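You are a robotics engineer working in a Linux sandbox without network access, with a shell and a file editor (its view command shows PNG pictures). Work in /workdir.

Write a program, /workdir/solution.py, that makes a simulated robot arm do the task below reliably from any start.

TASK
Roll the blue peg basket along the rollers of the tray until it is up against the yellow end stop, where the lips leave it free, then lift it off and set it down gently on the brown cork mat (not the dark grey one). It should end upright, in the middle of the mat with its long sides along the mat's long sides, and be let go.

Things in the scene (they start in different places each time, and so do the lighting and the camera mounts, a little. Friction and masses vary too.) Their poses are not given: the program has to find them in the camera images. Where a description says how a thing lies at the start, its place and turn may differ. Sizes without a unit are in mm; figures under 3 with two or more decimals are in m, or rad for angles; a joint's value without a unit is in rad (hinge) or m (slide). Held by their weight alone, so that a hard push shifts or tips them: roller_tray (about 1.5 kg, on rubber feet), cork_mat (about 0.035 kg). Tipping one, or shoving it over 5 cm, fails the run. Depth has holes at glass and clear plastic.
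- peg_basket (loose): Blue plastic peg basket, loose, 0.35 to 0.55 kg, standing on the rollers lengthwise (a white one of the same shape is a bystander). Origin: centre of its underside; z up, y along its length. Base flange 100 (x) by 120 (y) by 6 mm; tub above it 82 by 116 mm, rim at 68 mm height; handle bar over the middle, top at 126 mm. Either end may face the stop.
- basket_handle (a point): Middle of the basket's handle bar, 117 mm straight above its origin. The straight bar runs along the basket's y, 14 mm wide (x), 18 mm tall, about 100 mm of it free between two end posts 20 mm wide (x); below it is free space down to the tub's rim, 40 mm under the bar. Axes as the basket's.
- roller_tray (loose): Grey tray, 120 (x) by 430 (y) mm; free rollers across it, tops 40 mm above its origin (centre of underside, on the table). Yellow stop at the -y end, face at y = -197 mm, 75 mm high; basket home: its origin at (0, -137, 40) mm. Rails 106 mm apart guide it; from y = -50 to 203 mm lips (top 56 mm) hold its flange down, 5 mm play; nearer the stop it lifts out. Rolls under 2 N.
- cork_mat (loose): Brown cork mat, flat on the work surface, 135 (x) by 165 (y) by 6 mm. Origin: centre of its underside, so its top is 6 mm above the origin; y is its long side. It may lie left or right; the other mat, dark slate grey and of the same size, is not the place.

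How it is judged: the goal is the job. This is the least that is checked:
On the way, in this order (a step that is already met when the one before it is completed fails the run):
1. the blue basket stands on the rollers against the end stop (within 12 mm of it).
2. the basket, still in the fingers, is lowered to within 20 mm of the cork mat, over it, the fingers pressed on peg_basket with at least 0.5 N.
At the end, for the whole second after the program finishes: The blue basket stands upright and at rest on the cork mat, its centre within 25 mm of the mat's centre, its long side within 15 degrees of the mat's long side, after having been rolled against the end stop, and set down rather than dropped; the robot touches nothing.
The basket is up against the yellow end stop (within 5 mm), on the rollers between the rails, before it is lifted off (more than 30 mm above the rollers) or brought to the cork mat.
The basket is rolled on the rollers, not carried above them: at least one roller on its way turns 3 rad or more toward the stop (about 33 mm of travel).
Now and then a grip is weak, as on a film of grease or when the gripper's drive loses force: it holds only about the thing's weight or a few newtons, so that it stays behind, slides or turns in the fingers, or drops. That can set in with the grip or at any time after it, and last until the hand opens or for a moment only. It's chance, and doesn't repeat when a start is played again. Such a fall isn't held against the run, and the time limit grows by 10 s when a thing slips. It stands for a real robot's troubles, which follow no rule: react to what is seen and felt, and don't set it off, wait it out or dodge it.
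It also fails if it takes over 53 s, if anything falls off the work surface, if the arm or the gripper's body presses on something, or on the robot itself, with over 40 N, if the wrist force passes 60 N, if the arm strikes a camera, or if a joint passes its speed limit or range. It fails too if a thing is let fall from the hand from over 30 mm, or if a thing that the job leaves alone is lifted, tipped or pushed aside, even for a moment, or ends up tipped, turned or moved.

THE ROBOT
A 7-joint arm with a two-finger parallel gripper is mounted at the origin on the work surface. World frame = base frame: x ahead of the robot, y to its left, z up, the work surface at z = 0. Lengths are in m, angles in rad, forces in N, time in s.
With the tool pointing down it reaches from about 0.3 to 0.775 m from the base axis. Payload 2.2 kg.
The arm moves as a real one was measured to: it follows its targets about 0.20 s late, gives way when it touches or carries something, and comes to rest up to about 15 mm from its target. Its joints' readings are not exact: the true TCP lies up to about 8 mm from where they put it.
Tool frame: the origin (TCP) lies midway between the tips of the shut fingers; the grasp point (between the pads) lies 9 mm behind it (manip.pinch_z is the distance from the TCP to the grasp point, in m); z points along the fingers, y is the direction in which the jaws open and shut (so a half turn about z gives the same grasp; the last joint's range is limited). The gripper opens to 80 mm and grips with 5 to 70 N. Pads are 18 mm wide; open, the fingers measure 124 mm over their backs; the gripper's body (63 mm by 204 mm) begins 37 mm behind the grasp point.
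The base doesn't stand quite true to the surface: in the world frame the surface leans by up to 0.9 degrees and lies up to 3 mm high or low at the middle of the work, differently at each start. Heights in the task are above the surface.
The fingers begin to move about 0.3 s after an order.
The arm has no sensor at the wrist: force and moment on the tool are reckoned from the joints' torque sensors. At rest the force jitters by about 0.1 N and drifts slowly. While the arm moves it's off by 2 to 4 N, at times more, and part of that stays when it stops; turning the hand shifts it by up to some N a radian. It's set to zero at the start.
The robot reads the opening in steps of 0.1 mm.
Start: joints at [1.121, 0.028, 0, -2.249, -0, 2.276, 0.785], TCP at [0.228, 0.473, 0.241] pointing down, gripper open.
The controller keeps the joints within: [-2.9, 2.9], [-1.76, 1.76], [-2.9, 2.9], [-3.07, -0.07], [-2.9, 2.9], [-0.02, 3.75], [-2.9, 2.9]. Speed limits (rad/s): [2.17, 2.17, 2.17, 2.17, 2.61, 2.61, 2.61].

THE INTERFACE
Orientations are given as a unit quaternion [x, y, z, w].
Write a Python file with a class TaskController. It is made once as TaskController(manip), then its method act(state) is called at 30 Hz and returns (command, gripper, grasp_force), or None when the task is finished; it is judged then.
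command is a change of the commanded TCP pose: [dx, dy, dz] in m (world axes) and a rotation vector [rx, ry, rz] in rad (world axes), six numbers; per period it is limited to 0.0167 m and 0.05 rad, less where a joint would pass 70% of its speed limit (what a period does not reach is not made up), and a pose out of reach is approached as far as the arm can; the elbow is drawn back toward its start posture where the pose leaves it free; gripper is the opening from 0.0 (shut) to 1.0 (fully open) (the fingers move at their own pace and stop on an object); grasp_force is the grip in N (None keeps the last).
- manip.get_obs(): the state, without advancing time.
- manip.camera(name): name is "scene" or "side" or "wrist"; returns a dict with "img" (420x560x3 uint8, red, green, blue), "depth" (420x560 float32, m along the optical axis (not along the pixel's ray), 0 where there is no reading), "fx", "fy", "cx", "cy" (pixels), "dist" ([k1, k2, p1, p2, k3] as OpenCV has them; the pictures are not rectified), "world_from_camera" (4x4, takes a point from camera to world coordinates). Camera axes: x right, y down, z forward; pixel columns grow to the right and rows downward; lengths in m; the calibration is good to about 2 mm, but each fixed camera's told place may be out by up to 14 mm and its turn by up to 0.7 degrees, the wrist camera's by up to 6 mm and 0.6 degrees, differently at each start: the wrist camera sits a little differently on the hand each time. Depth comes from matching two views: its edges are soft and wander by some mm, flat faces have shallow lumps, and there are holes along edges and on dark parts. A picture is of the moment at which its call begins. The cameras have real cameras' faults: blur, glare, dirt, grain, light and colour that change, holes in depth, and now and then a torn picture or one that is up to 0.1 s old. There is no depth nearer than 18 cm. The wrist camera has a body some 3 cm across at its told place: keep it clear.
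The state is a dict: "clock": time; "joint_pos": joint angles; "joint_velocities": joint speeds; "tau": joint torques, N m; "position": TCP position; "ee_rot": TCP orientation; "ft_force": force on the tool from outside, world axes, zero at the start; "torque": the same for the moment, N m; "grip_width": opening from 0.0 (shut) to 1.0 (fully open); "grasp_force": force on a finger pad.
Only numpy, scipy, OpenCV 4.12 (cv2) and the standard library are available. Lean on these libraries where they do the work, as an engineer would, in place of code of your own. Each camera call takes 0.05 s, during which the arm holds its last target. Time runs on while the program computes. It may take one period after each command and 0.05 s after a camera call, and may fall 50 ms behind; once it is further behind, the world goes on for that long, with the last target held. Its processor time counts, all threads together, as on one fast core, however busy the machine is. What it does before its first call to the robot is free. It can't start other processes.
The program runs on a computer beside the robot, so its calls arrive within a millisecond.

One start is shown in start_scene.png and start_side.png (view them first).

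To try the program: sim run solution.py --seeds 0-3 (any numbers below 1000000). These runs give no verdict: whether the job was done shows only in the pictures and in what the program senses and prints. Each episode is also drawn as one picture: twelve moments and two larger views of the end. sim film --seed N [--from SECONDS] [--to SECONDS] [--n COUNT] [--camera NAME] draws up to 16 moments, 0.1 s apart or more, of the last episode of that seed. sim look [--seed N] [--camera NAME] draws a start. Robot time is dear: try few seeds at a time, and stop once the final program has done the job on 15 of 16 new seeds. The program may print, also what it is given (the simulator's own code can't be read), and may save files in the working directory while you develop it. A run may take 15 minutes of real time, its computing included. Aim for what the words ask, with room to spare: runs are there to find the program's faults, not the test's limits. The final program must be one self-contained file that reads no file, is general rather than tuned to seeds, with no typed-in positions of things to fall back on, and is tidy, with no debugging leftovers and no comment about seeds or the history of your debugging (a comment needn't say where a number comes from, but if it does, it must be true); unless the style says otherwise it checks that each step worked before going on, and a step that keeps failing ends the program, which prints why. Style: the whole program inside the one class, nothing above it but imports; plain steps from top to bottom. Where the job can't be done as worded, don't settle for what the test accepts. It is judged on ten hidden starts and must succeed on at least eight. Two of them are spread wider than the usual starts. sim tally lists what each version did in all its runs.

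View /workdir/start_scene.png

View /workdir/start_side.png

```bash
cd /workdir; ls -la; sim --help; sim run --help; sim look --help; sim film --help; nproc; python3 -c "import matplotlib; print(matplotlib.__version__)"
```

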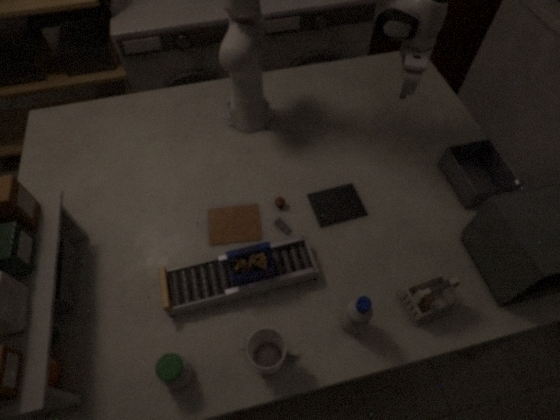

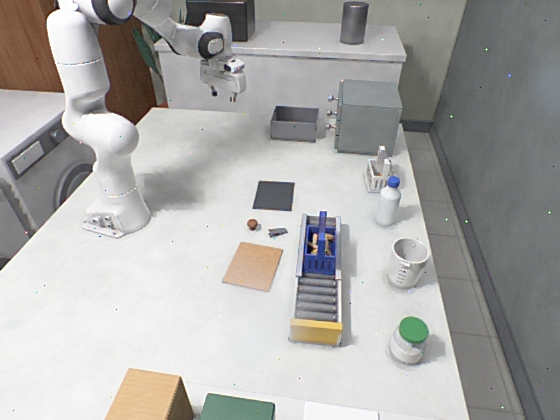

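```text
total 648
drwxr-xr-x  3 agent agent   4096 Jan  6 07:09 .
drwxr-xr-x 23 root  root    4096 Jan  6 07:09 ..
drwxr-xr-x  2 agent agent   4096 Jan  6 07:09 pics
-rw-r--r--  1 agent agent 334115 Jan  1  1970 start_scene.png
-rw-r--r--  1 agent agent 312671 Jan  1  1970 start_side.png
usage: sim [-h] {run,look,film,tally} ...

positional arguments:
  {run,look,film,tally}

options:
  -h, --help            show this help message and exit
usage: sim run [-h] [--seeds SEEDS] [--film] program

positional arguments:
  program

options:
  -h, --help     show this help message and exit
  --seeds SEEDS
  --film
usage: sim look [-h] [--seed SEED] [--camera CAMERA]

options:
  -h, --help       show this help message and exit
  --seed SEED
  --camera CAMERA
usage: sim film [-h] [--seed SEED] [--from START] [--to STOP] [--n N]
                [--camera CAMERA]

options:
  -h, --help       show this help message and exit
  --seed SEED
  --from START
  --to STOP
  --n N
  --camera CAMERA
4
Traceback (most recent call last):
  File "<string>", line 1, in <module>
    import matplotlib; print(matplotlib.__version__)
    ^^^^^^^^^^^^^^^^^
ModuleNotFoundError: No module named 'matplotlib'
```

```bash
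cd /workdir; for s in 1 2 3 4 5 6 7 8; do for c in scene side; do sim look --seed $s --camera $c; done; done; sim look --seed 1 --camera wrist; ls pics; sim tally
```

```text
picture: /workdir/pics/look_1.png
picture: /workdir/pics/look_2.png
picture: /workdir/pics/look_3.png
picture: /workdir/pics/look_4.png
picture: /workdir/pics/look_5.png
picture: /workdir/pics/look_6.png
picture: /workdir/pics/look_7.png
picture: /workdir/pics/look_8.png
picture: /workdir/pics/look_9.png
picture: /workdir/pics/look_10.png
picture: /workdir/pics/look_11.png
picture: /workdir/pics/look_12.png
picture: /workdir/pics/look_13.png
picture: /workdir/pics/look_14.png
picture: /workdir/pics/look_15.png
picture: /workdir/pics/look_16.png
picture: /workdir/pics/look_17.png
look_1.png
look_10.png
look_11.png
look_12.png
look_13.png
look_14.png
look_15.png
look_16.png
look_17.png
look_2.png
look_3.png
look_4.png
look_5.png
look_6.png
look_7.png
look_8.png
look_9.png
no runs yet
```

```bash
cd /workdir; python3 -c "
import cv2,numpy as np
I=[cv2.imread(f'pics/look_{i}.png') for i in range(1,18)]
print(I[0].shape)
cv2.imwrite('m1.png',np.vstack([np.hstack(I[i:i+4]) for i in (0,4)]))
cv2.imwrite('m2.png',np.vstack([np.hstack(I[i:i+4]) for i in (8,12)]))
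"
```

View /workdir/m1.png

View /workdir/m2.png

View /workdir/pics/look_17.png

```text
(420, 560, 3)
```

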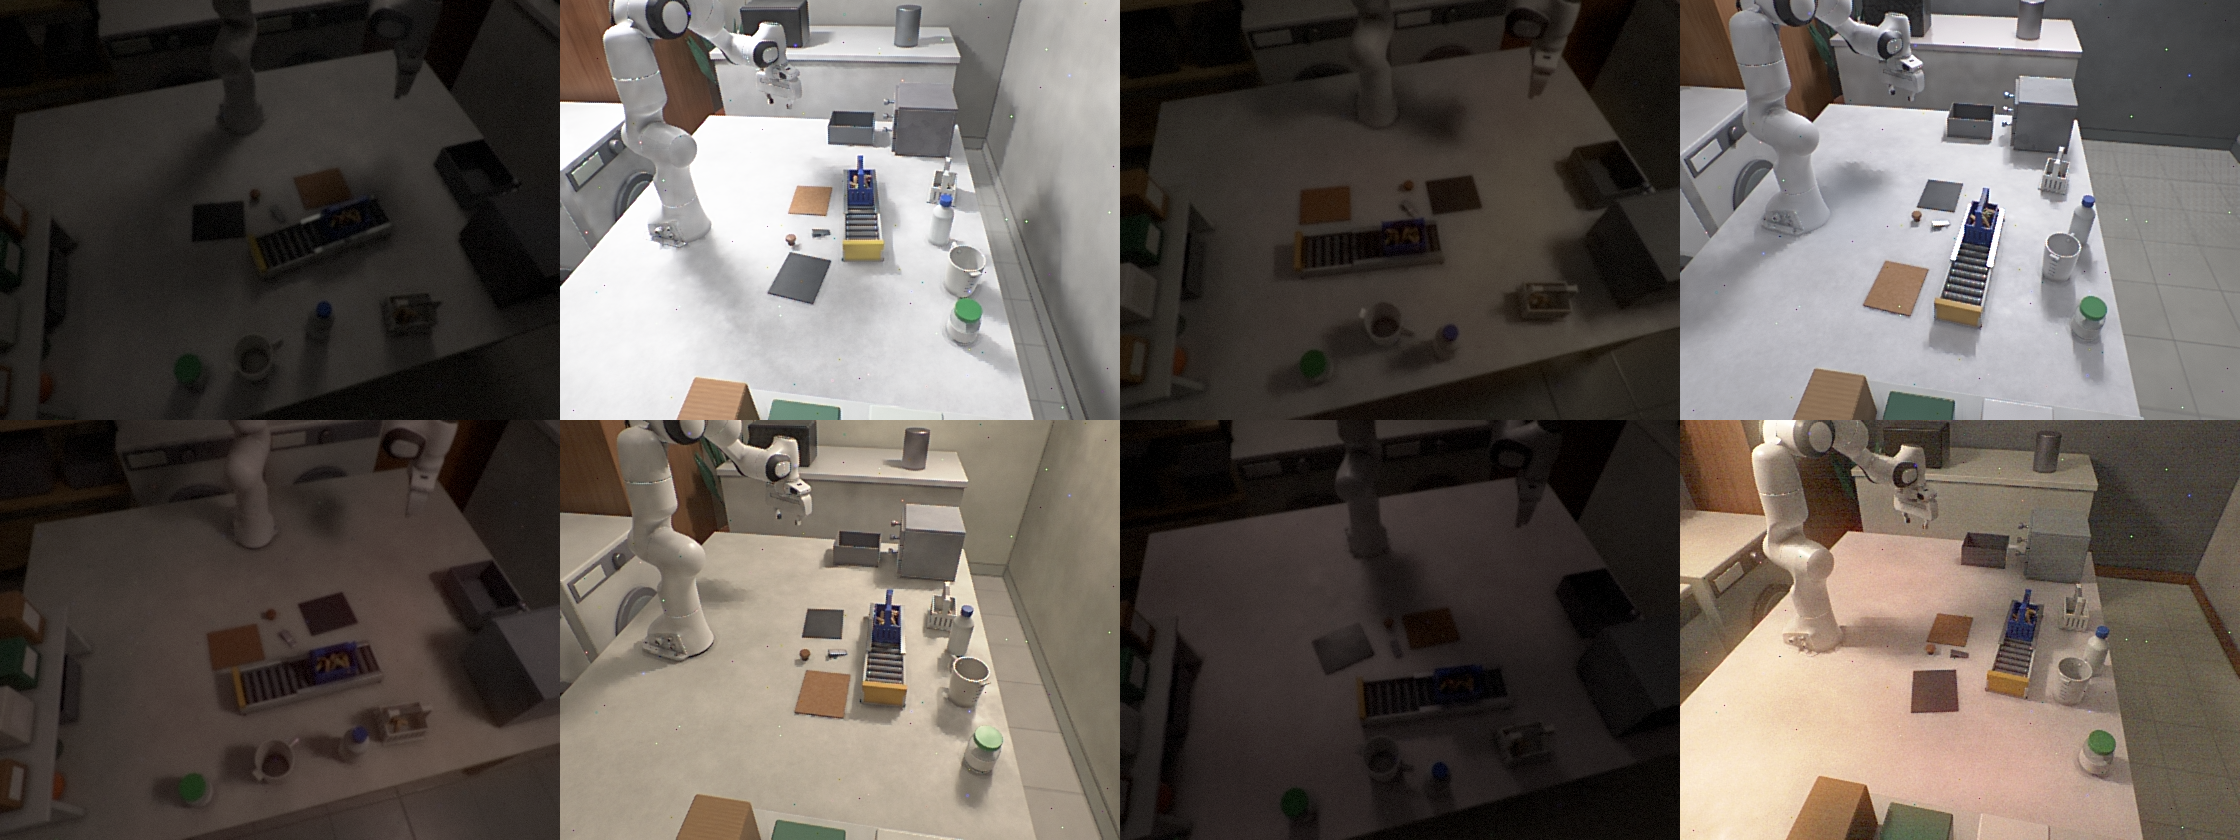

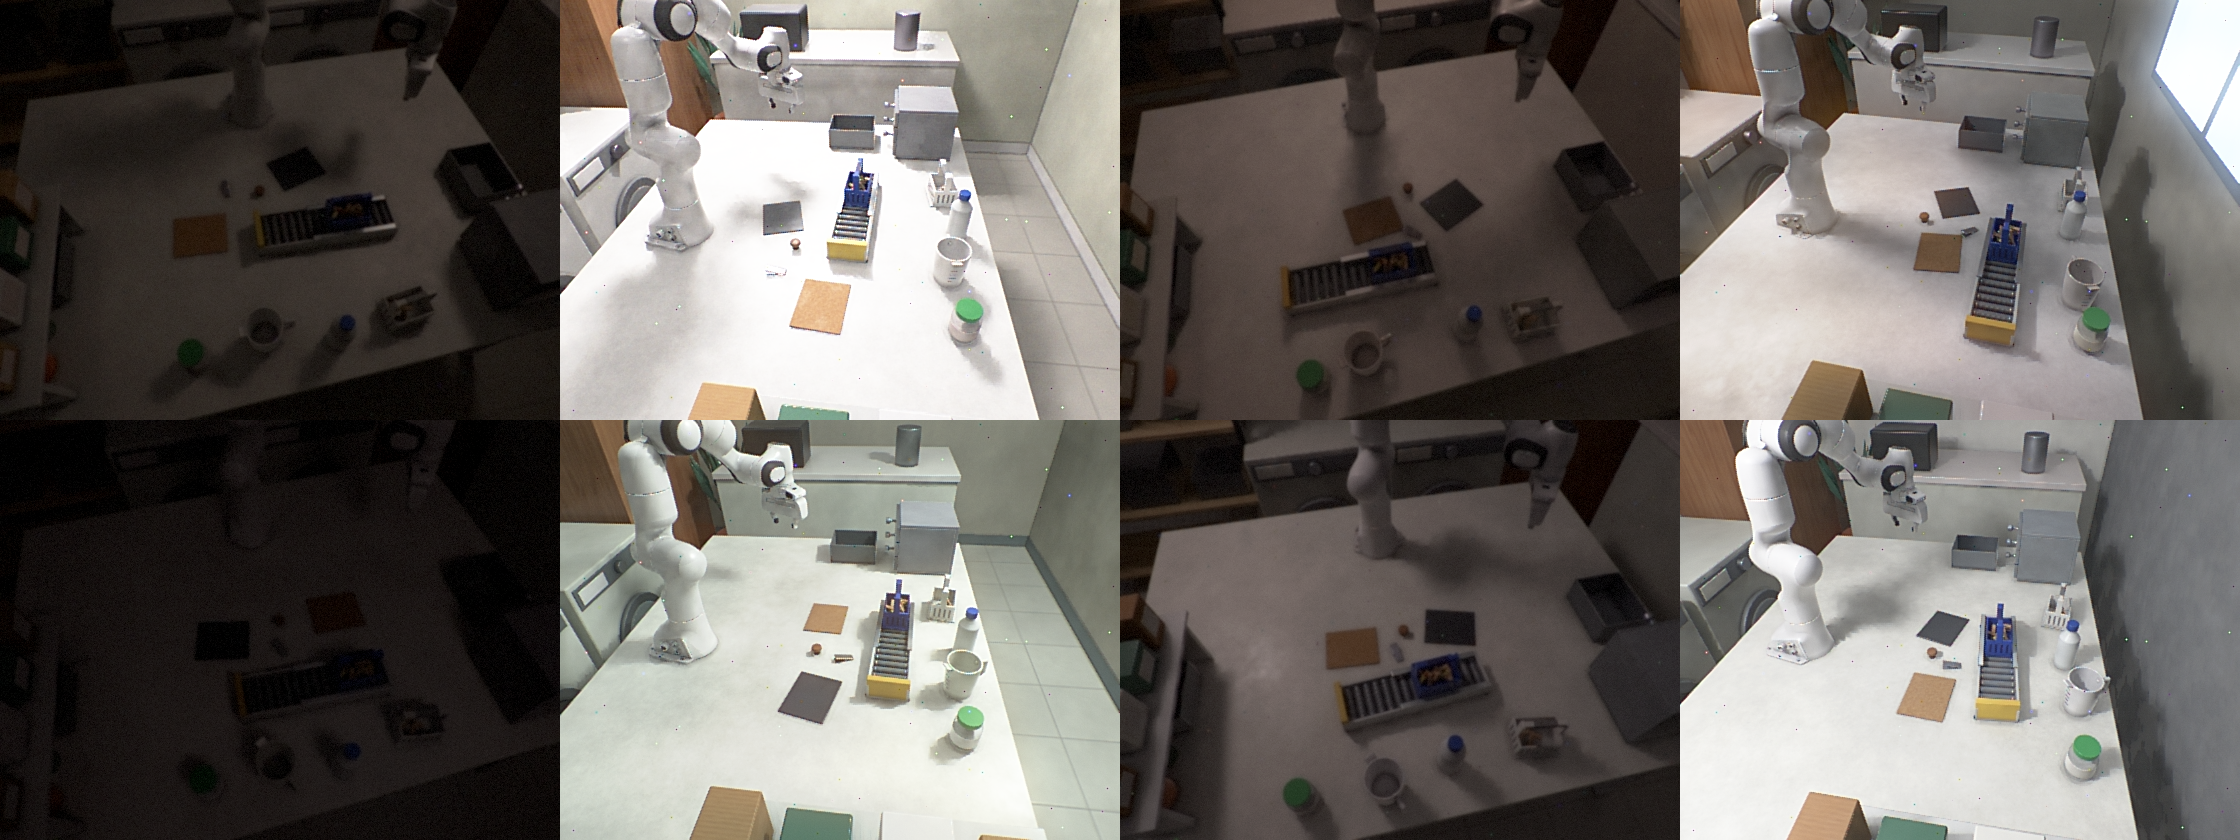

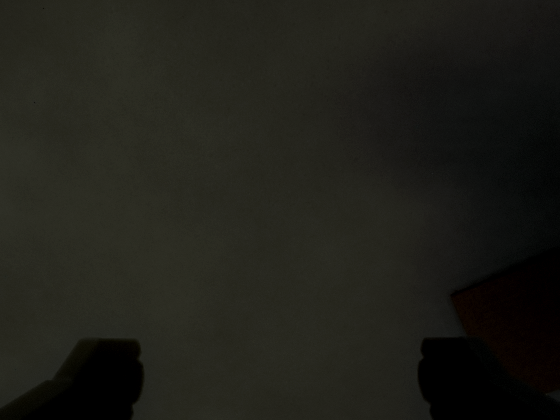

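```bash
cd /workdir; mkdir -p data; cat > probe.py <<'E'
import numpy as np, pickle, time, os
from scipy.spatial.transform import Rotation as R
class TaskController:
    def __init__(s, m):
        s.m=m; s.g=s.run(); s.D=[]; s.L=[]
    def act(s, st):
        s.st=st; s.L.append(dict(st,cmd=getattr(s,'p',None)))
        return next(s.g,None)
    def snap(s,tag,names):
        for n in names:
            s.D.append((tag,n,s.m.camera(n),s.m.get_obs()))
    def go(s,p,T):
        p0=s.p.copy(); n=int(T*30)
        for i in range(1,n+1):
            u=i/n; q=p0+(np.array(p)-p0)*(3*u*u-2*u**3)
            d=q-s.p; s.p=q
            yield np.r_[d,0,0,0],1.0,None
        for i in range(24): yield np.zeros(6),1.0,None
    def run(s):
        s.p=np.array(s.st['position']); print(s.st, s.m.pinch_z, [a for a in dir(s.m) if a[0]!='_'])
        s.snap('start',['scene','side','wrist','side','scene'])
        yield from s.go([0.45,0.1,0.33],1.6)
        s.snap('a',['wrist','wrist','side'])
        yield from s.go([0.45,-0.1,0.33],1.0)
        s.snap('b',['wrist','wrist'])
        pickle.dump((s.D,s.L),open('data/p%d.pkl'%len(os.listdir('data')),'wb'))
E
sim run probe.py --seeds 1-3; ls data
```

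```text
seed 1: ran (6.0 s)
  peaks (forces smoothed over 0.04 s; joint_speed as a share of its limit): {'wrist_N': 1.48, 'joint_speed': 0.29}
  printed:
    {'clock': 0.0, 'joint_pos': array([ 1.12090054e+00,  2.85533156e-02,  1.00231912e-04, -2.24888235e+00,
            3.17403067e-07,  2.27619625e+00,  7.85399031e-01]), 'joint_velocities': array([-1.77577880e-03,  8.47614721e-05,  2.26875414e-03,  2.30632922e-03,
            1.61266193e-03,  2.18751612e-03,  1.08990302e-03]), 'tau': array([-3.34911571e-01, -2.91330803e+01, -2.92288018e-01,  2.10364257e+01,
            4.86288328e-01,  2.30157829e+00,  2.29695314e-02]), 'position': array([0.22818716, 0.47263066, 0.24062809]), 'ee_rot': array([ 8.46989647e-01,  5.31609024e-01, -5.25712500e-04,  3.28130671e-04]), 'ft_force': array([0., 0., 0.]), 'torque': array([ 0.00252793, -0.00578379,  0.00171119]), 'grasp_force': 0.0, 'grip_width': 1.000136645962733} 0.0088 ['MotionError', 'camera', 'get_obs', 'pinch_z']
seed 2: ran (6.0 s)
  peaks (forces smoothed over 0.04 s; joint_speed as a share of its limit): {'wrist_N': 1.45, 'joint_speed': 0.29}
  printed:
    {'clock': 0.0, 'joint_pos': array([ 1.12090283e+00,  2.85244872e-02,  1.01652562e-04, -2.24889045e+00,
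           -1.72621201e-06,  2.27618898e+00,  7.85400608e-01]), 'joint_velocities': array([ 0.00125943,  0.00045032,  0.00113806, -0.00243287,  0.00088316,
            0.00051369,  0.00035887]), 'tau': array([-6.39046319e-02, -2.95027016e+01, -3.59737776e-02,  2.08565418e+01,
            4.74634852e-01,  2.27025933e+00,  1.91497428e-02]), 'position': array([0.22818464, 0.47262941, 0.24063908]), 'ee_rot': array([ 8.46988731e-01,  5.31610490e-01, -5.19606899e-04,  3.25196220e-04]), 'ft_force': array([0., 0., 0.]), 'torque': array([ 0.00063665,  0.00332145, -0.00180899]), 'grasp_force': 0.0, 'grip_width': 1.000136645962733} 0.0088 ['MotionError', 'camera', 'get_obs', 'pinch_z']
seed 3: ran (6.0 s)
  peaks (forces smoothed over 0.04 s; joint_speed as a share of its limit): {'wrist_N': 1.43, 'joint_speed': 0.29}
  printed:
    {'clock': 0.0, 'joint_pos': array([ 1.12090119e+00,  2.85262598e-02,  9.97068520e-05, -2.24888977e+00,
            2.83994081e-06,  2.27618686e+00,  7.85401189e-01]), 'joint_velocities': array([ 0.00016388,  0.00070774, -0.00038928, -0.00108635,  0.00014609,
           -0.00170872, -0.00010653]), 'tau': array([ 3.41267303e-01, -2.94961801e+01,  3.55811018e-01,  2.08531713e+01,
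            4.70862839e-01,  2.27224869e+00,  2.40534949e-02]), 'position': array([0.22818574, 0.47262849, 0.24063825]), 'ee_rot': array([ 8.46990625e-01,  5.31607471e-01, -5.21879754e-04,  3.24603160e-04]), 'ft_force': array([0., 0., 0.]), 'torque': array([-0.00168245, -0.00233891, -0.0035766 ]), 'grasp_force': 0.0, 'grip_width': 1.000136645962733} 0.0088 ['MotionError', 'camera', 'get_obs', 'pinch_z']
seed 1 drawn, picture: /workdir/pics/film_3_1.png
seed 2 drawn, picture: /workdir/pics/film_3_2.png
seed 3 drawn, picture: /workdir/pics/film_3_3.png
3 run
p0.pkl
p1.pkl
p2.pkl
```

```bash
cd /workdir; cat > v.py <<'E'
import pickle,cv2,numpy as np
from scipy.spatial.transform import Rotation as R
np.set_printoptions(precision=4,suppress=True,linewidth=150)
rows=[]
for k in range(3):
    D,L=pickle.load(open(f'data/p{k}.pkl','rb'))
    for t,n,c,o in D:
        if k==0 or n=='wrist':
            print(t,n,c['fx'],c['fy'],c['cx'],c['cy'],c['dist'],c['img'].mean(),(c['depth']>0).mean())
            T=np.eye(4);T[:3,:3]=R.from_quat(o['ee_rot']).as_matrix();T[:3,3]=o['position']
            if n=='wrist': print((np.linalg.inv(T)@c['world_from_camera'])[:3].ravel(), o['position'],R.from_quat(o['ee_rot']).as_euler('xyz'))
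            else: print(c['world_from_camera'])
    row=[]
    for i in (5,8):
        c=D[i][2]; im=c['img'].astype(float); im=np.clip(im*150/np.median(im),0,255).astype(np.uint8)[...,::-1]
        v,u=np.mgrid[:420,:560]; xy=cv2.undistortPoints(np.stack([u,v],-1).reshape(-1,1,2).astype(np.float32),np.array([[c['fx'],0,c['cx']],[0,c['fy'],c['cy']],[0,0,1]]),np.array(c['dist'])).reshape(420,560,2)
        P=np.dstack([xy,np.ones((420,560))])*c['depth'][...,None]; W=P@c['world_from_camera'][:3,:3].T+c['world_from_camera'][:3,3]
        z=cv2.applyColorMap(np.clip((W[...,2]+.01)/.19*255,0,255).astype(np.uint8),cv2.COLORMAP_TURBO); z[c['depth']==0]=0
        row+=[im,z]
    rows.append(np.hstack(row))
cv2.imwrite('m1.png',np.vstack(rows))
for l in L[::5]: print(round(l['clock'],2),l['position'],l['cmd'],l['ft_force'])
E
python3 v.py
```

View /workdir/m1.png

```text
start scene 376.075 375.90000000000003 280.375 209.85 [-0.028   0.0185  0.      0.      0.    ] 37.268992346938774 0.9082100340136054
[[ 0.2075  0.8312 -0.5157  1.0717]
 [ 0.9782 -0.173   0.1148 -0.1297]
 [ 0.0062 -0.5283 -0.849   1.0353]
 [ 0.      0.      0.      1.    ]]
start side 380.6775 380.1525 277.79375 209.64 [-0.0553  0.0612 -0.0003  0.0012 -0.0208] 142.07869189342404 0.8837074829931972
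[[ 0.9905  0.1028 -0.0911  0.6273]
 [ 0.1358 -0.635   0.7604 -0.8794]
 [ 0.0204 -0.7656 -0.643   0.8457]
 [ 0.      0.      0.      1.    ]]
start wrist 397.3316666666667 397.3316666666667 273.45666666666665 208.51416666666665 [0. 0. 0. 0. 0.] 113.87065192743763 0.8642091836734694
[-0.0003 -0.933  -0.3598  0.0781  1.     -0.0004  0.0002 -0.006  -0.0004 -0.3598  0.933  -0.0931] [0.2282 0.4726 0.2406] [-3.1416  0.0012  1.121 ]
start side 380.6775 380.1525 277.79375 209.64 [-0.0553  0.0612 -0.0003  0.0012 -0.0208] 142.04657879818595 0.8820663265306122
[[ 0.9905  0.1028 -0.0911  0.6273]
 [ 0.1358 -0.635   0.7604 -0.8794]
 [ 0.0204 -0.7656 -0.643   0.8457]
 [ 0.      0.      0.      1.    ]]
start scene 376.075 375.90000000000003 280.375 209.85 [-0.028   0.0185  0.      0.      0.    ] 36.78076105442177 0.9070365646258504
[[ 0.2075  0.8312 -0.5157  1.0717]
 [ 0.9782 -0.173   0.1148 -0.1297]
 [ 0.0062 -0.5283 -0.849   1.0353]
 [ 0.      0.      0.      1.    ]]
a wrist 397.3316666666667 397.3316666666667 273.45666666666665 208.51416666666665 [0. 0. 0. 0. 0.] 117.30055980725623 0.8441241496598639
[-0.0004 -0.9333 -0.359   0.0782  1.     -0.0002 -0.0005 -0.0061  0.0004 -0.359   0.9333 -0.0931] [0.4477 0.0992 0.3266] [3.1252 0.0012 1.1111]
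a wrist 397.3316666666667 397.3316666666667 273.45666666666665 208.51416666666665 [0. 0. 0. 0. 0.] 119.01097505668935 0.8451615646258503
[-0.0003 -0.9331 -0.3595  0.0781  1.     -0.0003  0.     -0.006  -0.0001 -0.3595  0.9331 -0.0931] [0.4477 0.0991 0.3266] [3.1249 0.0015 1.1112]
a side 380.6775 380.1525 277.79375 209.64 [-0.0553  0.0612 -0.0003  0.0012 -0.0208] 141.13425311791383 0.8803146258503401
[[ 0.9905  0.1028 -0.0911  0.6273]
 [ 0.1358 -0.635   0.7604 -0.8794]
 [ 0.0204 -0.7656 -0.643   0.8457]
 [ 0.      0.      0.      1.    ]]
b wrist 397.3316666666667 397.3316666666667 273.45666666666665 208.51416666666665 [0. 0. 0. 0. 0.] 124.5581746031746 0.8423171768707483
[-0.0004 -0.9333 -0.359   0.0782  1.     -0.0004  0.0001 -0.006  -0.0003 -0.359   0.9333 -0.0932] [ 0.4482 -0.0996  0.3277] [3.1306 0.0092 1.111 ]
b wrist 397.3316666666667 397.3316666666667 273.45666666666665 208.51416666666665 [0. 0. 0. 0. 0.] 124.54232426303855 0.8425340136054422
[-0.0003 -0.9332 -0.3593  0.0781  1.     -0.0004  0.0002 -0.006  -0.0004 -0.3593  0.9332 -0.0932] [ 0.4482 -0.0997  0.3277] [3.1306 0.0097 1.1111]
start wrist 397.3316666666667 397.3316666666667 273.45666666666665 208.51416666666665 [0. 0. 0. 0. 0.] 61.49119756235827 0.8409736394557823
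[-0.0003 -0.933  -0.3598  0.0781  1.     -0.0004  0.0002 -0.006  -0.0004 -0.3598  0.933  -0.0931] [0.2282 0.4726 0.2406] [-3.1416  0.0012  1.121 ]
a wrist 397.3316666666667 397.3316666666667 273.45666666666665 208.51416666666665 [0. 0. 0. 0. 0.] 65.72561224489796 0.8021641156462586
[-0.0004 -0.9333 -0.359   0.0782  1.     -0.0002 -0.0005 -0.0061  0.0004 -0.359   0.9333 -0.0931] [0.4477 0.0992 0.3266] [3.1252 0.0012 1.1111]
a wrist 397.3316666666667 397.3316666666667 273.45666666666665 208.51416666666665 [0. 0. 0. 0. 0.] 69.03319869614512 0.8049617346938776
[-0.0003 -0.9332 -0.3593  0.0782  1.     -0.0003 -0.0002 -0.006   0.0001 -0.3593  0.9332 -0.0931] [0.4477 0.0991 0.3266] [3.1249 0.0015 1.1112]
b wrist 397.3316666666667 397.3316666666667 273.45666666666665 208.51416666666665 [0. 0. 0. 0. 0.] 66.47790391156462 0.8288350340136055
[-0.0004 -0.9333 -0.359   0.0782  1.     -0.0004  0.0001 -0.006  -0.0003 -0.359   0.9333 -0.0932] [ 0.4482 -0.0996  0.3277] [3.1305 0.0092 1.111 ]
b wrist 397.3316666666667 397.3316666666667 273.45666666666665 208.51416666666665 [0. 0. 0. 0. 0.] 69.1438888888889 0.830204081632653
[-0.0004 -0.9334 -0.3588  0.0782  1.     -0.0005  0.0001 -0.006  -0.0003 -0.3588  0.9334 -0.0932] [ 0.4482 -0.0997  0.3277] [3.1305 0.0097 1.1111]
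start wrist 397.3316666666667 397.3316666666667 273.45666666666665 208.51416666666665 [0. 0. 0. 0. 0.] 26.23362811791383 0.7636564625850341
[-0.0003 -0.933  -0.3598  0.0781  1.     -0.0004  0.0002 -0.006  -0.0004 -0.3598  0.933  -0.0931] [0.2282 0.4726 0.2406] [-3.1416  0.0012  1.121 ]
a wrist 397.3316666666667 397.3316666666667 273.45666666666665 208.51416666666665 [0. 0. 0. 0. 0.] 32.730824829931976 0.7975765306122449
[-0.0003 -0.9332 -0.3594  0.0782  1.     -0.0003 -0.0001 -0.006   0.     -0.3594  0.9332 -0.0931] [0.4477 0.0992 0.3266] [3.1252 0.0013 1.1111]
a wrist 397.3316666666667 397.3316666666667 273.45666666666665 208.51416666666665 [0. 0. 0. 0. 0.] 32.74246882086168 0.7951360544217687
[-0.0003 -0.9331 -0.3595  0.0781  1.     -0.0003  0.     -0.006  -0.0001 -0.3595  0.9331 -0.0931] [0.4477 0.0991 0.3266] [3.1249 0.0015 1.1112]
b wrist 397.3316666666667 397.3316666666667 273.45666666666665 208.51416666666665 [0. 0. 0. 0. 0.] 32.02486252834467 0.8049064625850341
[-0.0005 -0.9336 -0.3583  0.0783  1.     -0.0005 -0.0001 -0.006  -0.0001 -0.3583  0.9336 -0.0932] [ 0.4482 -0.0996  0.3276] [3.1307 0.0092 1.111 ]
b wrist 397.3316666666667 397.3316666666667 273.45666666666665 208.51416666666665 [0. 0. 0. 0. 0.] 33.03438775510204 0.801437074829932
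[-0.0003 -0.9332 -0.3593  0.0781  1.     -0.0004  0.0002 -0.006  -0.0004 -0.3593  0.9332 -0.0932] [ 0.4481 -0.0997  0.3276] [3.1307 0.0098 1.1111]
0.0 [0.2282 0.4726 0.2406] None [0. 0. 0.]
0.42 [0.2282 0.4726 0.2406] [0.2349 0.4613 0.2433] [-0.2177  0.3189 -0.0265]
0.58 [0.2332 0.4678 0.2395] [0.2531 0.4308 0.2506] [-0.9916  1.3117 -0.1983]
0.75 [0.2532 0.4455 0.2416] [0.2796 0.3862 0.2614] [-2.0333  2.5445 -2.1864]
0.92 [0.2849 0.4035 0.2516] [0.3116 0.3325 0.2742] [-0.7884  4.1001  0.3119]
1.08 [0.3208 0.3481 0.2667] [0.346  0.2747 0.2881] [0.211  1.1713 0.4608]
1.25 [0.3555 0.2869 0.2827] [0.3798 0.2179 0.3017] [0.5426 1.9003 0.6518]
1.42 [0.387  0.2267 0.2975] [0.41   0.1672 0.3139] [0.7027 0.7945 0.7413]
1.58 [0.4116 0.1727 0.3077] [0.4336 0.1276 0.3234] [ 1.1106  1.5008 -0.7408]
1.75 [0.4312 0.1316 0.3173] [0.4475 0.1042 0.329 ] [ 0.1963  0.12   -0.4805]
1.92 [0.4429 0.1067 0.3257] [0.45 0.1  0.33] [-0.3467 -0.5958  0.4932]
2.08 [0.4471 0.0992 0.3279] [0.45 0.1  0.33] [-0.0488  0.9574  0.2471]
2.25 [0.4473 0.1004 0.3269] [0.45 0.1  0.33] [0.0629 1.0895 0.0867]
2.42 [0.4473 0.1009 0.3263] [0.45 0.1  0.33] [-0.2389  1.3464  0.0802]
2.58 [0.4476 0.0997 0.3264] [0.45 0.1  0.33] [-0.4906  1.7121 -0.2159]
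2.9 [0.4477 0.0989 0.3266] [0.45   0.0944 0.33  ] [-0.8075  2.1541 -0.6716]
3.07 [0.4486 0.0943 0.3266] [0.45   0.0649 0.33  ] [-0.8482  3.853   0.2958]
3.23 [0.452  0.0711 0.3261] [0.45   0.0199 0.33  ] [ 0.5386  3.4625 -0.3501]
3.4 [0.456 0.028 0.325] [ 0.45   -0.0296  0.33  ] [-0.4384  2.0133  0.662 ]
3.57 [ 0.4563 -0.0235  0.3244] [ 0.45   -0.0724  0.33  ] [ 1.918   2.3097 -1.0776]
3.73 [ 0.4523 -0.0679  0.3238] [ 0.45   -0.0975  0.33  ] [ 1.0784  1.6369 -2.3076]
3.9 [ 0.449  -0.094   0.3252] [ 0.45 -0.1   0.33] [-0.521   1.7137 -0.6114]
4.07 [ 0.4481 -0.1     0.3261] [ 0.45 -0.1   0.33] [-0.2692  2.646  -0.847 ]
4.23 [ 0.4485 -0.0981  0.3272] [ 0.45 -0.1   0.33] [-0.1574  1.9667 -1.2903]
4.4 [ 0.4486 -0.0979  0.3276] [ 0.45 -0.1   0.33] [-0.7128  2.2118 -1.4153]
4.57 [ 0.4483 -0.0992  0.3276] [ 0.45 -0.1   0.33] [-0.4653  2.0395 -1.6461]
```

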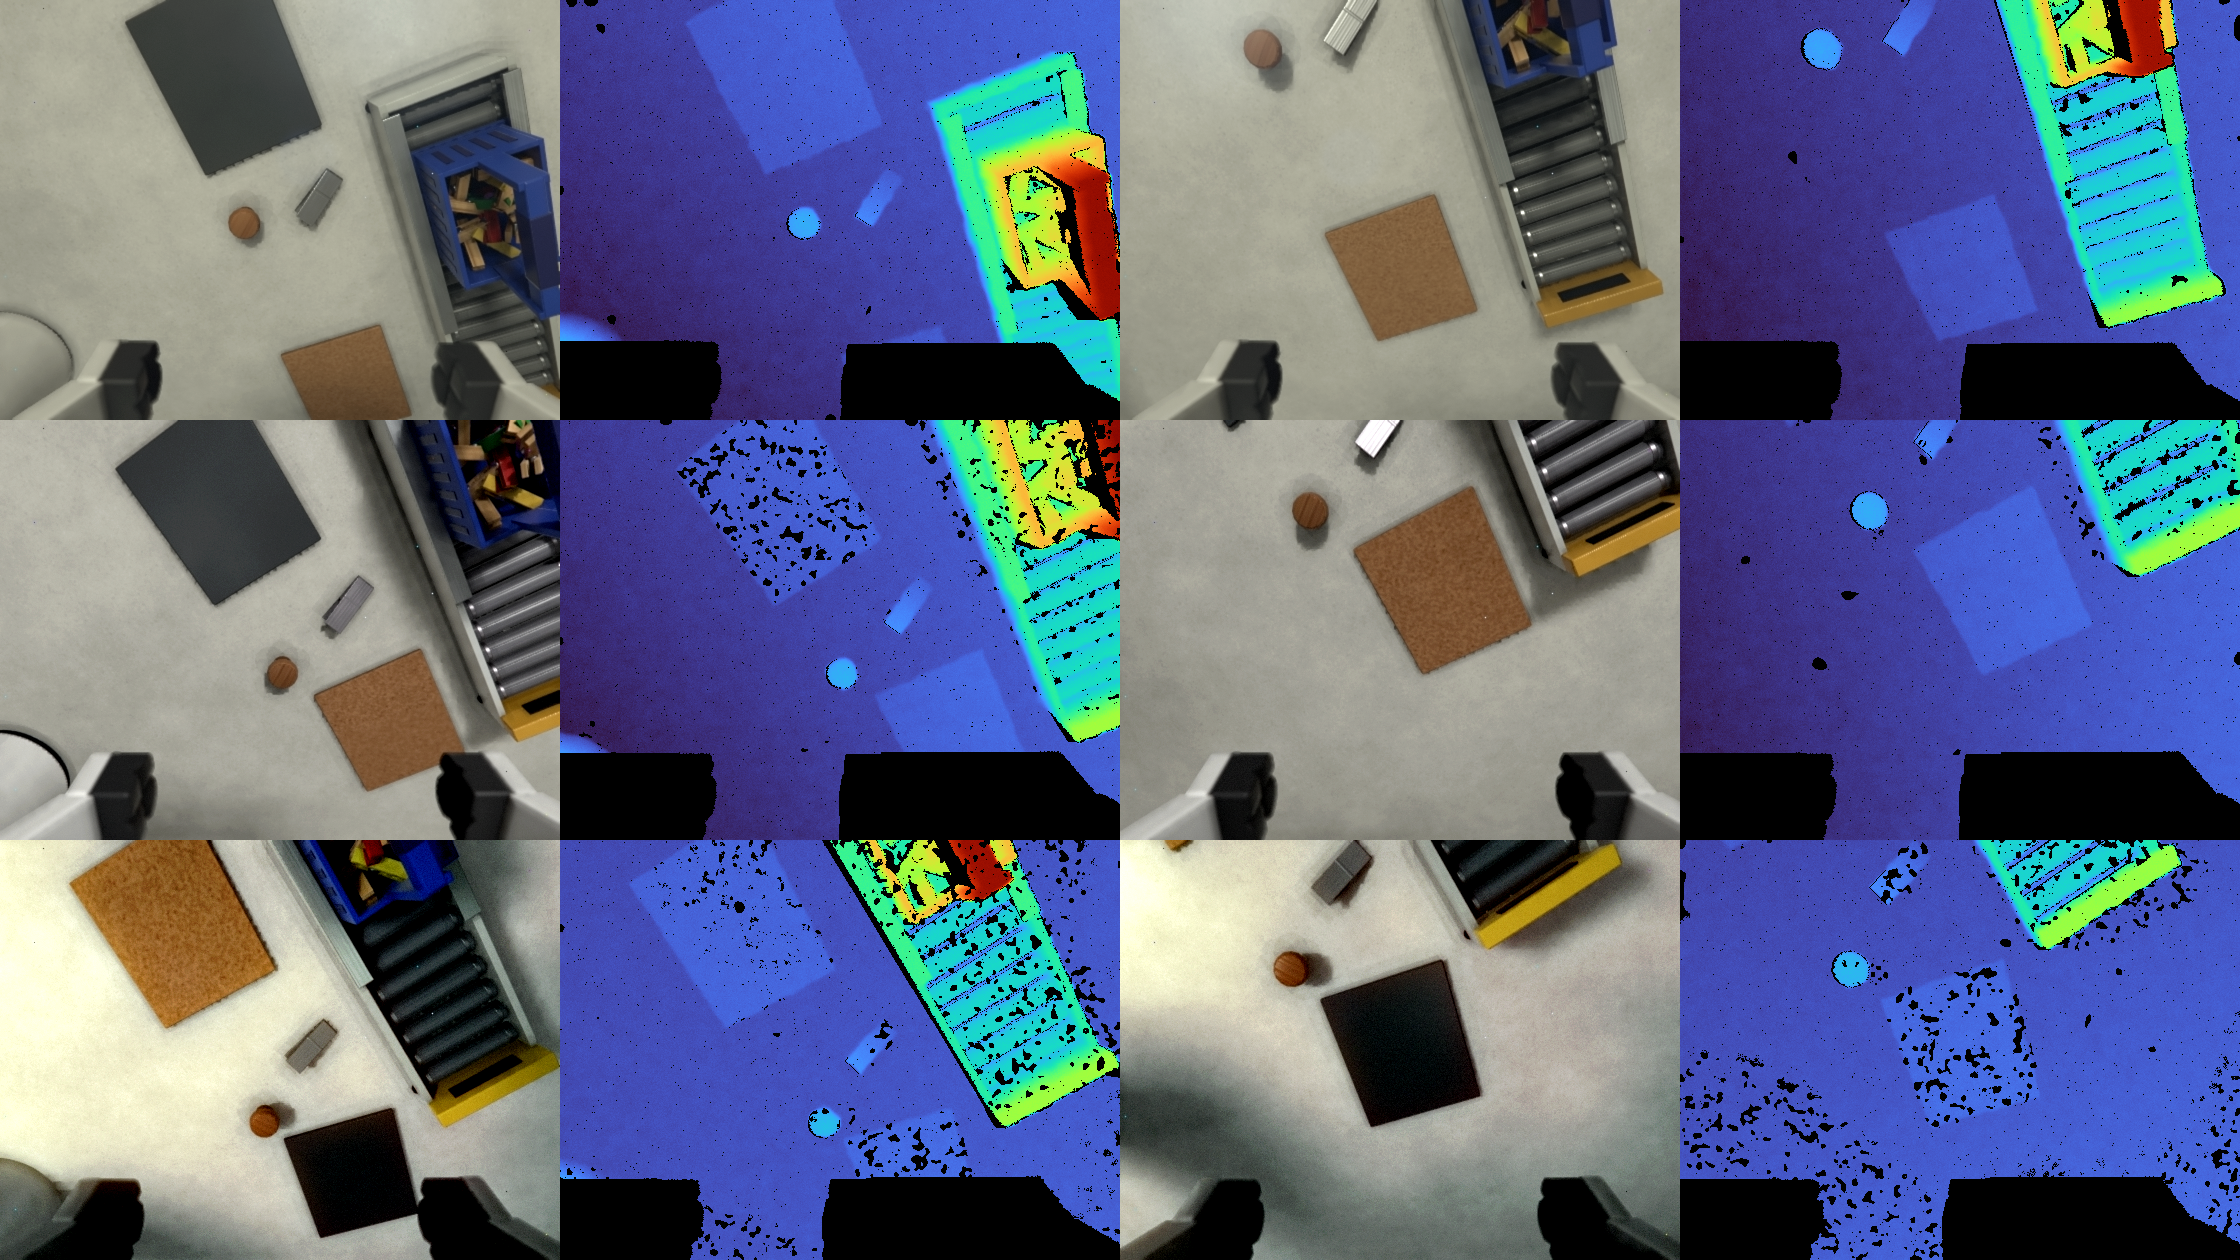

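```bash
cd /workdir; cat > solution.py <<'E'
import cv2
import numpy as np
from scipy.optimize import least_squares
from scipy.spatial.transform import Rotation


class TaskController:
    """Rolls the blue basket to the end stop, lifts it out and sets it on the cork mat."""

    RATE = 30
    HANDLE_Z = 0.117
    BASKET_BOXES = np.array([
        [0, 0, .117, .007, .058, .009],
        [0, .054, .097, .010, .004, .029],
        [0, -.054, .097, .010, .004, .029],
        [.0395, 0, .037, .0015, .058, .031],
        [-.0395, 0, .037, .0015, .058, .031],
        [0, .0565, .037, .041, .0015, .031],
        [0, -.0565, .037, .041, .0015, .031],
        [0, 0, .003, .050, .060, .003]])

    def __init__(self, manip):
        self.manip = manip
        self.rays = {}
        self.opening = 1.0
        self.grip_force = 40.0
        self.camera_shift = 0.0
        self.steps = self.run()

    def act(self, state):
        self.state = state
        self.position = np.array(state["position"])
        self.rotation = Rotation.from_quat(state["ee_rot"])
        try:
            return next(self.steps, None)
        except RuntimeError as reason:
            print("Giving up:", reason)
            return None

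    def run(self):
        self.target, self.target_rot = self.position, self.rotation
        basket, stop, mat = self.survey()
        along = (basket - stop)[:2]
        yaw = np.arctan2(along[1], along[0])
        print(basket, stop, mat, yaw)
        self.look("wrist")
        yield from self.aim_camera(mat, yaw, 0.40)
        self.look("wrist")
        yield from self.aim_camera(stop + 0.07 * np.array([np.cos(yaw), np.sin(yaw), 0]), yaw, 0.36)
        self.look("wrist")
        yield from self.aim_camera(basket, yaw, 0.32)
        v = self.look("wrist")
        pts = self.basket_points(v)
        top = pts[pts[:, 2] > np.percentile(pts[:, 2], 98) - 0.008]
        c = (np.percentile(top, 3, axis=0) + np.percentile(top, 97, axis=0)) / 2
        c[2] = np.median(top[:, 2]) - 0.009 - self.manip.pinch_z
        print("handle", c)
        rot = self.pointing_down(yaw)
        yield from self.move(c + [0, 0, 0.04], rot)
        yield from self.settle(c + [0, 0, 0.04], rot)
        self.look("wrist")
        off = self.target - (c + [0, 0, 0.04])
        yield from self.move(c + off, self.target_rot)
        yield from self.settle(c, rot)
        self.look("wrist")
        self.opening = 0.0
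        yield from self.wait(1.8)
        self.look("wrist")
        d = np.array([np.cos(yaw), np.sin(yaw), 0])
        dist = (c - stop) @ d - 0.075
        yield from self.move(self.target + [0, 0, -0.004], self.target_rot)
        yield from self.wait(0.8)
        yield from self.move(self.target - d * (dist - 0.02), self.target_rot, 0.08)
        goal = self.target - d * 0.045
        for i in range(90):
            yield from self.send(self.target - d * 0.0005, self.target_rot)
            if self.state["ft_force"] @ d > 9: break
        yield from self.wait(0.8)
        self.look("wrist"); self.look("side")
        yield from self.move(self.target + d * 0.008, self.target_rot)
        yield from self.wait(0.8)
        yield from self.move(self.target + [0, 0, 0.07], self.target_rot, 0.08)
        yield from self.wait(1.0)
        self.look("wrist"); self.look("side")

    def send(self, position, rotation):
        shift = position - self.target
        turn = (rotation * self.target_rot.inv()).as_rotvec()
        shift *= min(1.0, 0.016 / (np.linalg.norm(shift) + 1e-9))
        turn *= min(1.0, 0.045 / (np.linalg.norm(turn) + 1e-9))
        self.target = self.target + shift
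        self.target_rot = Rotation.from_rotvec(turn) * self.target_rot
        yield np.r_[shift, turn], self.opening, self.grip_force

    def wait(self, seconds):
        for _ in range(round(seconds * self.RATE)):
            yield from self.send(self.target, self.target_rot)

    def move(self, position, rotation, speed=0.25):
        start, start_rot = self.target, self.target_rot
        turn = (rotation * start_rot.inv()).as_rotvec()
        seconds = max(0.4, np.linalg.norm(position - start) / speed, np.linalg.norm(turn) / 0.7)
        count = int(np.ceil(seconds * self.RATE))
        for u in np.arange(1, count + 1) / count:
            s = u * u * (3 - 2 * u)
            yield from self.send(start + s * (position - start), Rotation.from_rotvec(s * turn) * start_rot)

    def settle(self, position, rotation):
        yield from self.wait(0.4)
        for _ in range(40):
            error = position - self.position
            turn = (rotation * self.rotation.inv()).as_rotvec()
            yield from self.send(self.target + 0.07 * error, Rotation.from_rotvec(0.07 * turn) * self.target_rot)

    @staticmethod
    def pointing_down(yaw):
        return Rotation.from_euler("xz", [np.pi, yaw])

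    def aim_camera(self, point, yaw, distance):
        rot = self.pointing_down(yaw)
        mount = self.mount
        goal = point - rot.apply(mount[:3, 3] + distance * (mount[:3, 2] - 0.08 * mount[:3, 1]))
        yield from self.move(goal, rot)
        yield from self.wait(0.5)

    def look(self, name):
        cam = self.manip.camera(name)
        pose = np.array(cam["world_from_camera"])
        if name not in self.rays:
            rows, cols = np.indices(cam["depth"].shape, dtype=np.float32)
            matrix = np.array([[cam["fx"], 0, cam["cx"]], [0, cam["fy"], cam["cy"]], [0, 0, 1]])
            xy = cv2.undistortPoints(np.dstack([cols, rows]).reshape(-1, 1, 2), matrix, np.array(cam["dist"], float))
            self.rays[name] = np.dstack([xy.reshape(*rows.shape, 2), np.ones_like(rows)])
        if name == "wrist":
            hand = np.eye(4)
            hand[:3, :3], hand[:3, 3] = self.rotation.as_matrix(), self.position
            self.mount = np.linalg.inv(hand) @ pose
        eye = pose[:3, 3]
        rays = self.rays[name] @ pose[:3, :3].T
        points = eye + rays * cam["depth"][..., None]
        reach = np.hypot(points[..., 0], points[..., 1])
        valid = (cam["depth"] > 0) & (reach > 0.2) & (reach < 0.9) & (points[..., 0] > 0.1)
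        sample = points[::5, ::5][valid[::5, ::5]]
        design = np.c_[sample[:, :2], np.ones(len(sample))]
        plane = np.zeros(3)
        for band in (0.03, 0.015, 0.008, 0.004, 0.003):
            near = np.abs(sample[:, 2] - design @ plane) < band
            plane = np.linalg.lstsq(design[near], sample[near, 2], rcond=None)[0]
        height = np.where(valid, points[..., 2] - points[..., :2] @ plane[:2] - plane[2], np.nan)
        img = cv2.GaussianBlur(cam["img"].astype(np.float32), (0, 0), 1.2)
        white = np.median(img[::5, ::5][np.abs(height[::5, ::5]) < 0.004], axis=0)
        tone = np.log(img / (white + 1e-3) + 0.04)
        return dict(eye=eye, rays=rays, points=points, height=height, plane=plane, tone=tone)

    @staticmethod
    def densest(points, size):
        if len(points) < 30:
            return points[:0]
        low = points[:, :2].min(axis=0)
        cells = ((points[:, :2] - low) / 0.005).astype(int)
        grid = np.zeros(cells.max(axis=0) + 1, np.float32)
        grid[cells[:, 0], cells[:, 1]] = 1
        score = cv2.GaussianBlur(grid, (0, 0), size / 0.02, borderType=cv2.BORDER_CONSTANT)
        centre = low + 0.005 * np.array(np.unravel_index(score.argmax(), score.shape))
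        return points[np.linalg.norm(points[:, :2] - centre, axis=1) < size]

    def basket_points(self, view):
        red, green, blue = np.moveaxis(view["tone"], 2, 0)
        mask = (blue - red > 0.45) & (blue - green > 0.25) & (view["height"] > 0.004) & (view["height"] < 0.21)
        return self.densest(view["points"][mask], 0.12)

    def stop_points(self, view, basket):
        red, green, blue = np.moveaxis(view["tone"], 2, 0)
        mask = (green - blue > 0.45) & (red - green > -0.1) & (red - green < 0.6 * (green - blue))
        points = view["points"][mask & (view["height"] > 0.045) & (view["height"] < 0.09)]
        distance = np.linalg.norm(points[:, :2] - basket[:2], axis=1)
        return self.densest(points[(distance > 0.09) & (distance < 0.42)], 0.10)

    def mat_outline(self, view):
        red, green, blue = np.moveaxis(view["tone"], 2, 0)
        warmth = red - blue
        low = cv2.dilate((np.abs(view["height"]) < 0.014).astype(np.uint8), np.ones((7, 7), np.uint8)) > 0
        mask = ((warmth > 0.35) & low & ~(view["height"] > 0.016)).astype(np.uint8)
        mask = cv2.morphologyEx(mask, cv2.MORPH_OPEN, np.ones((5, 5), np.uint8))
        count, labels, stats, _ = cv2.connectedComponentsWithStats(mask)
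        normal = np.r_[-view["plane"][:2], 1]
        best, best_score = None, 0
        for label in np.flatnonzero(stats[1:, cv2.CC_STAT_AREA] > 300) + 1:
            rays = view["rays"][labels == label]
            points = view["eye"] + rays * ((view["plane"][2] + 0.006 - view["eye"] @ normal) / (rays @ normal))[:, None]
            centre, sides, angle = cv2.minAreaRect(points[:, :2].astype(np.float32))
            misfit = abs(min(sides) - 0.135) + abs(max(sides) - 0.165)
            score = np.median(warmth[labels == label]) * (0.15 - misfit)
            if score > best_score:
                yaw = np.radians(angle) + (np.pi / 2 if sides[1] > sides[0] else 0)
                best, best_score = (np.r_[centre, points[:, 2].mean()], yaw, misfit), score
        return best

    def survey(self):
        for name in ("side", "scene", "side", "scene"):
            view = self.look(name)
            basket = self.basket_points(view)
            basket = np.median(basket, axis=0)
            stop = np.median(self.stop_points(view, basket), axis=0)
            mat = self.mat_outline(view)
            basket[2] = 0.13
            self.look("scene")
            return basket, stop, mat[0]
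E
cat > wrap.txt <<'E'

import pickle, os, time
np.set_printoptions(precision=4, suppress=True)
Base = TaskController
class Spy:
    def __init__(s, m): s.m=m; s.D=[]; s.pinch_z=m.pinch_z
    def get_obs(s): return s.m.get_obs()
    def camera(s, n):
        o=s.m.get_obs(); c=s.m.camera(n); s.D.append((n,c,o)); return c
class TaskController(Base):
    def __init__(s, m):
        s.spy=Spy(m); s.L=[]; Base.__init__(s, s.spy); s.fn=None
    def dump(s):
        if s.fn is None:
            s.fn='data/r%d_%d.pkl'%(time.time()%1e6, int(s.spy.D[0][1]['img'].sum())%1000); print('log', s.fn)
        pickle.dump((s.spy.D,s.L),open(s.fn,'wb'))
    def act(s, st):
        try: r=Base.act(s, st)
        except Exception:
            s.dump(); raise
        g=s.steps; names=[]
        while g is not None and g.gi_frame is not None: names.append(g.gi_code.co_name); g=g.gi_yieldfrom
        s.L.append(dict(st,target=s.target,trot=s.target_rot.as_quat(),where='/'.join(names[1:-1])))
        if r is None: s.dump()
        return r
E
cat > off.py <<'E'
import pickle,cv2,numpy as np,glob
from solution import *
np.set_printoptions(precision=4,suppress=True,linewidth=170)
class M:
    pinch_z=.0088
    def camera(s,n): return s.c
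    def get_obs(s): return s.o
m=M()
def ctl(): return TaskController(m)
def view(t,n,c,o):
    m.c=c;m.o=o;t.position=np.array(o['position']);t.rotation=Rotation.from_quat(o['ee_rot']);t.state=o
    return t.look(n)
def bright(c):
    im=c['img'].astype(float); return np.clip(im*140/np.percentile(im,70),0,255).astype(np.uint8)[...,::-1].copy()
E
python3 -c "
from off import *
import time
for k in range(3):
    D,L=pickle.load(open(f'data/p{k}.pkl','rb')); t=ctl()
    for tag,n,c,o in D[:2]:
        t0=time.time();v=view(t,n,c,o); b=t.basket_points(v); bc=np.median(b,0); s=t.stop_points(v,bc)
        print(k,n,v['plane'],len(b),bc,len(s),np.median(s,0),t.mat_outline(v),time.time()-t0)
"
```

```text
0 scene [ 0.0026  0.0216 -0.0108] 131 [ 0.6131 -0.0251  0.0899] 219 [ 0.5595 -0.3116  0.0566] (array([ 0.3654, -0.228 , -0.0087]), np.float64(1.4615032582932983), 0.0028485238552093672) 0.04363083839416504
0 side [ 0.0118  0.0152 -0.0069] 532 [ 0.588  -0.0723  0.0823] 31 [ 0.5607 -0.3277  0.0645] (array([ 0.3846, -0.2357, -0.    ]), np.float64(1.4542900864808186), 0.015104237198829668) 0.03812813758850098
1 scene [ 0.0178  0.0009 -0.0193] 321 [0.6624 0.0828 0.0927] 201 [ 0.6404 -0.1617  0.0625] (array([ 0.4741, -0.1514, -0.005 ]), np.float64(1.5798959789341556), 0.004942256212234514) 0.0369114875793457
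1 side [ 0.0172 -0.0073 -0.0235] 519 [0.6371 0.0585 0.0707] 311 [ 0.6433 -0.1685  0.0519] (array([ 0.4769, -0.1496, -0.0082]), np.float64(1.5774399696448438), 0.015487450361251848) 0.02918720245361328
2 scene [-0.0107  0.0055  0.0021] 704 [0.5832 0.1547 0.0908] 254 [ 0.6034 -0.0822  0.066 ] (array([0.3888, 0.189 , 0.0049]), np.float64(1.5976687602790431), 0.013951602578163164) 0.028833389282226562
2 side [-0.0175 -0.0015 -0.0023] 510 [0.5646 0.1319 0.0726] 359 [ 0.5898 -0.0917  0.0537] (array([ 0.3816,  0.1848, -0.0032]), np.float64(1.6048081791740845), 0.0258826792240143) 0.02891850471496582
```

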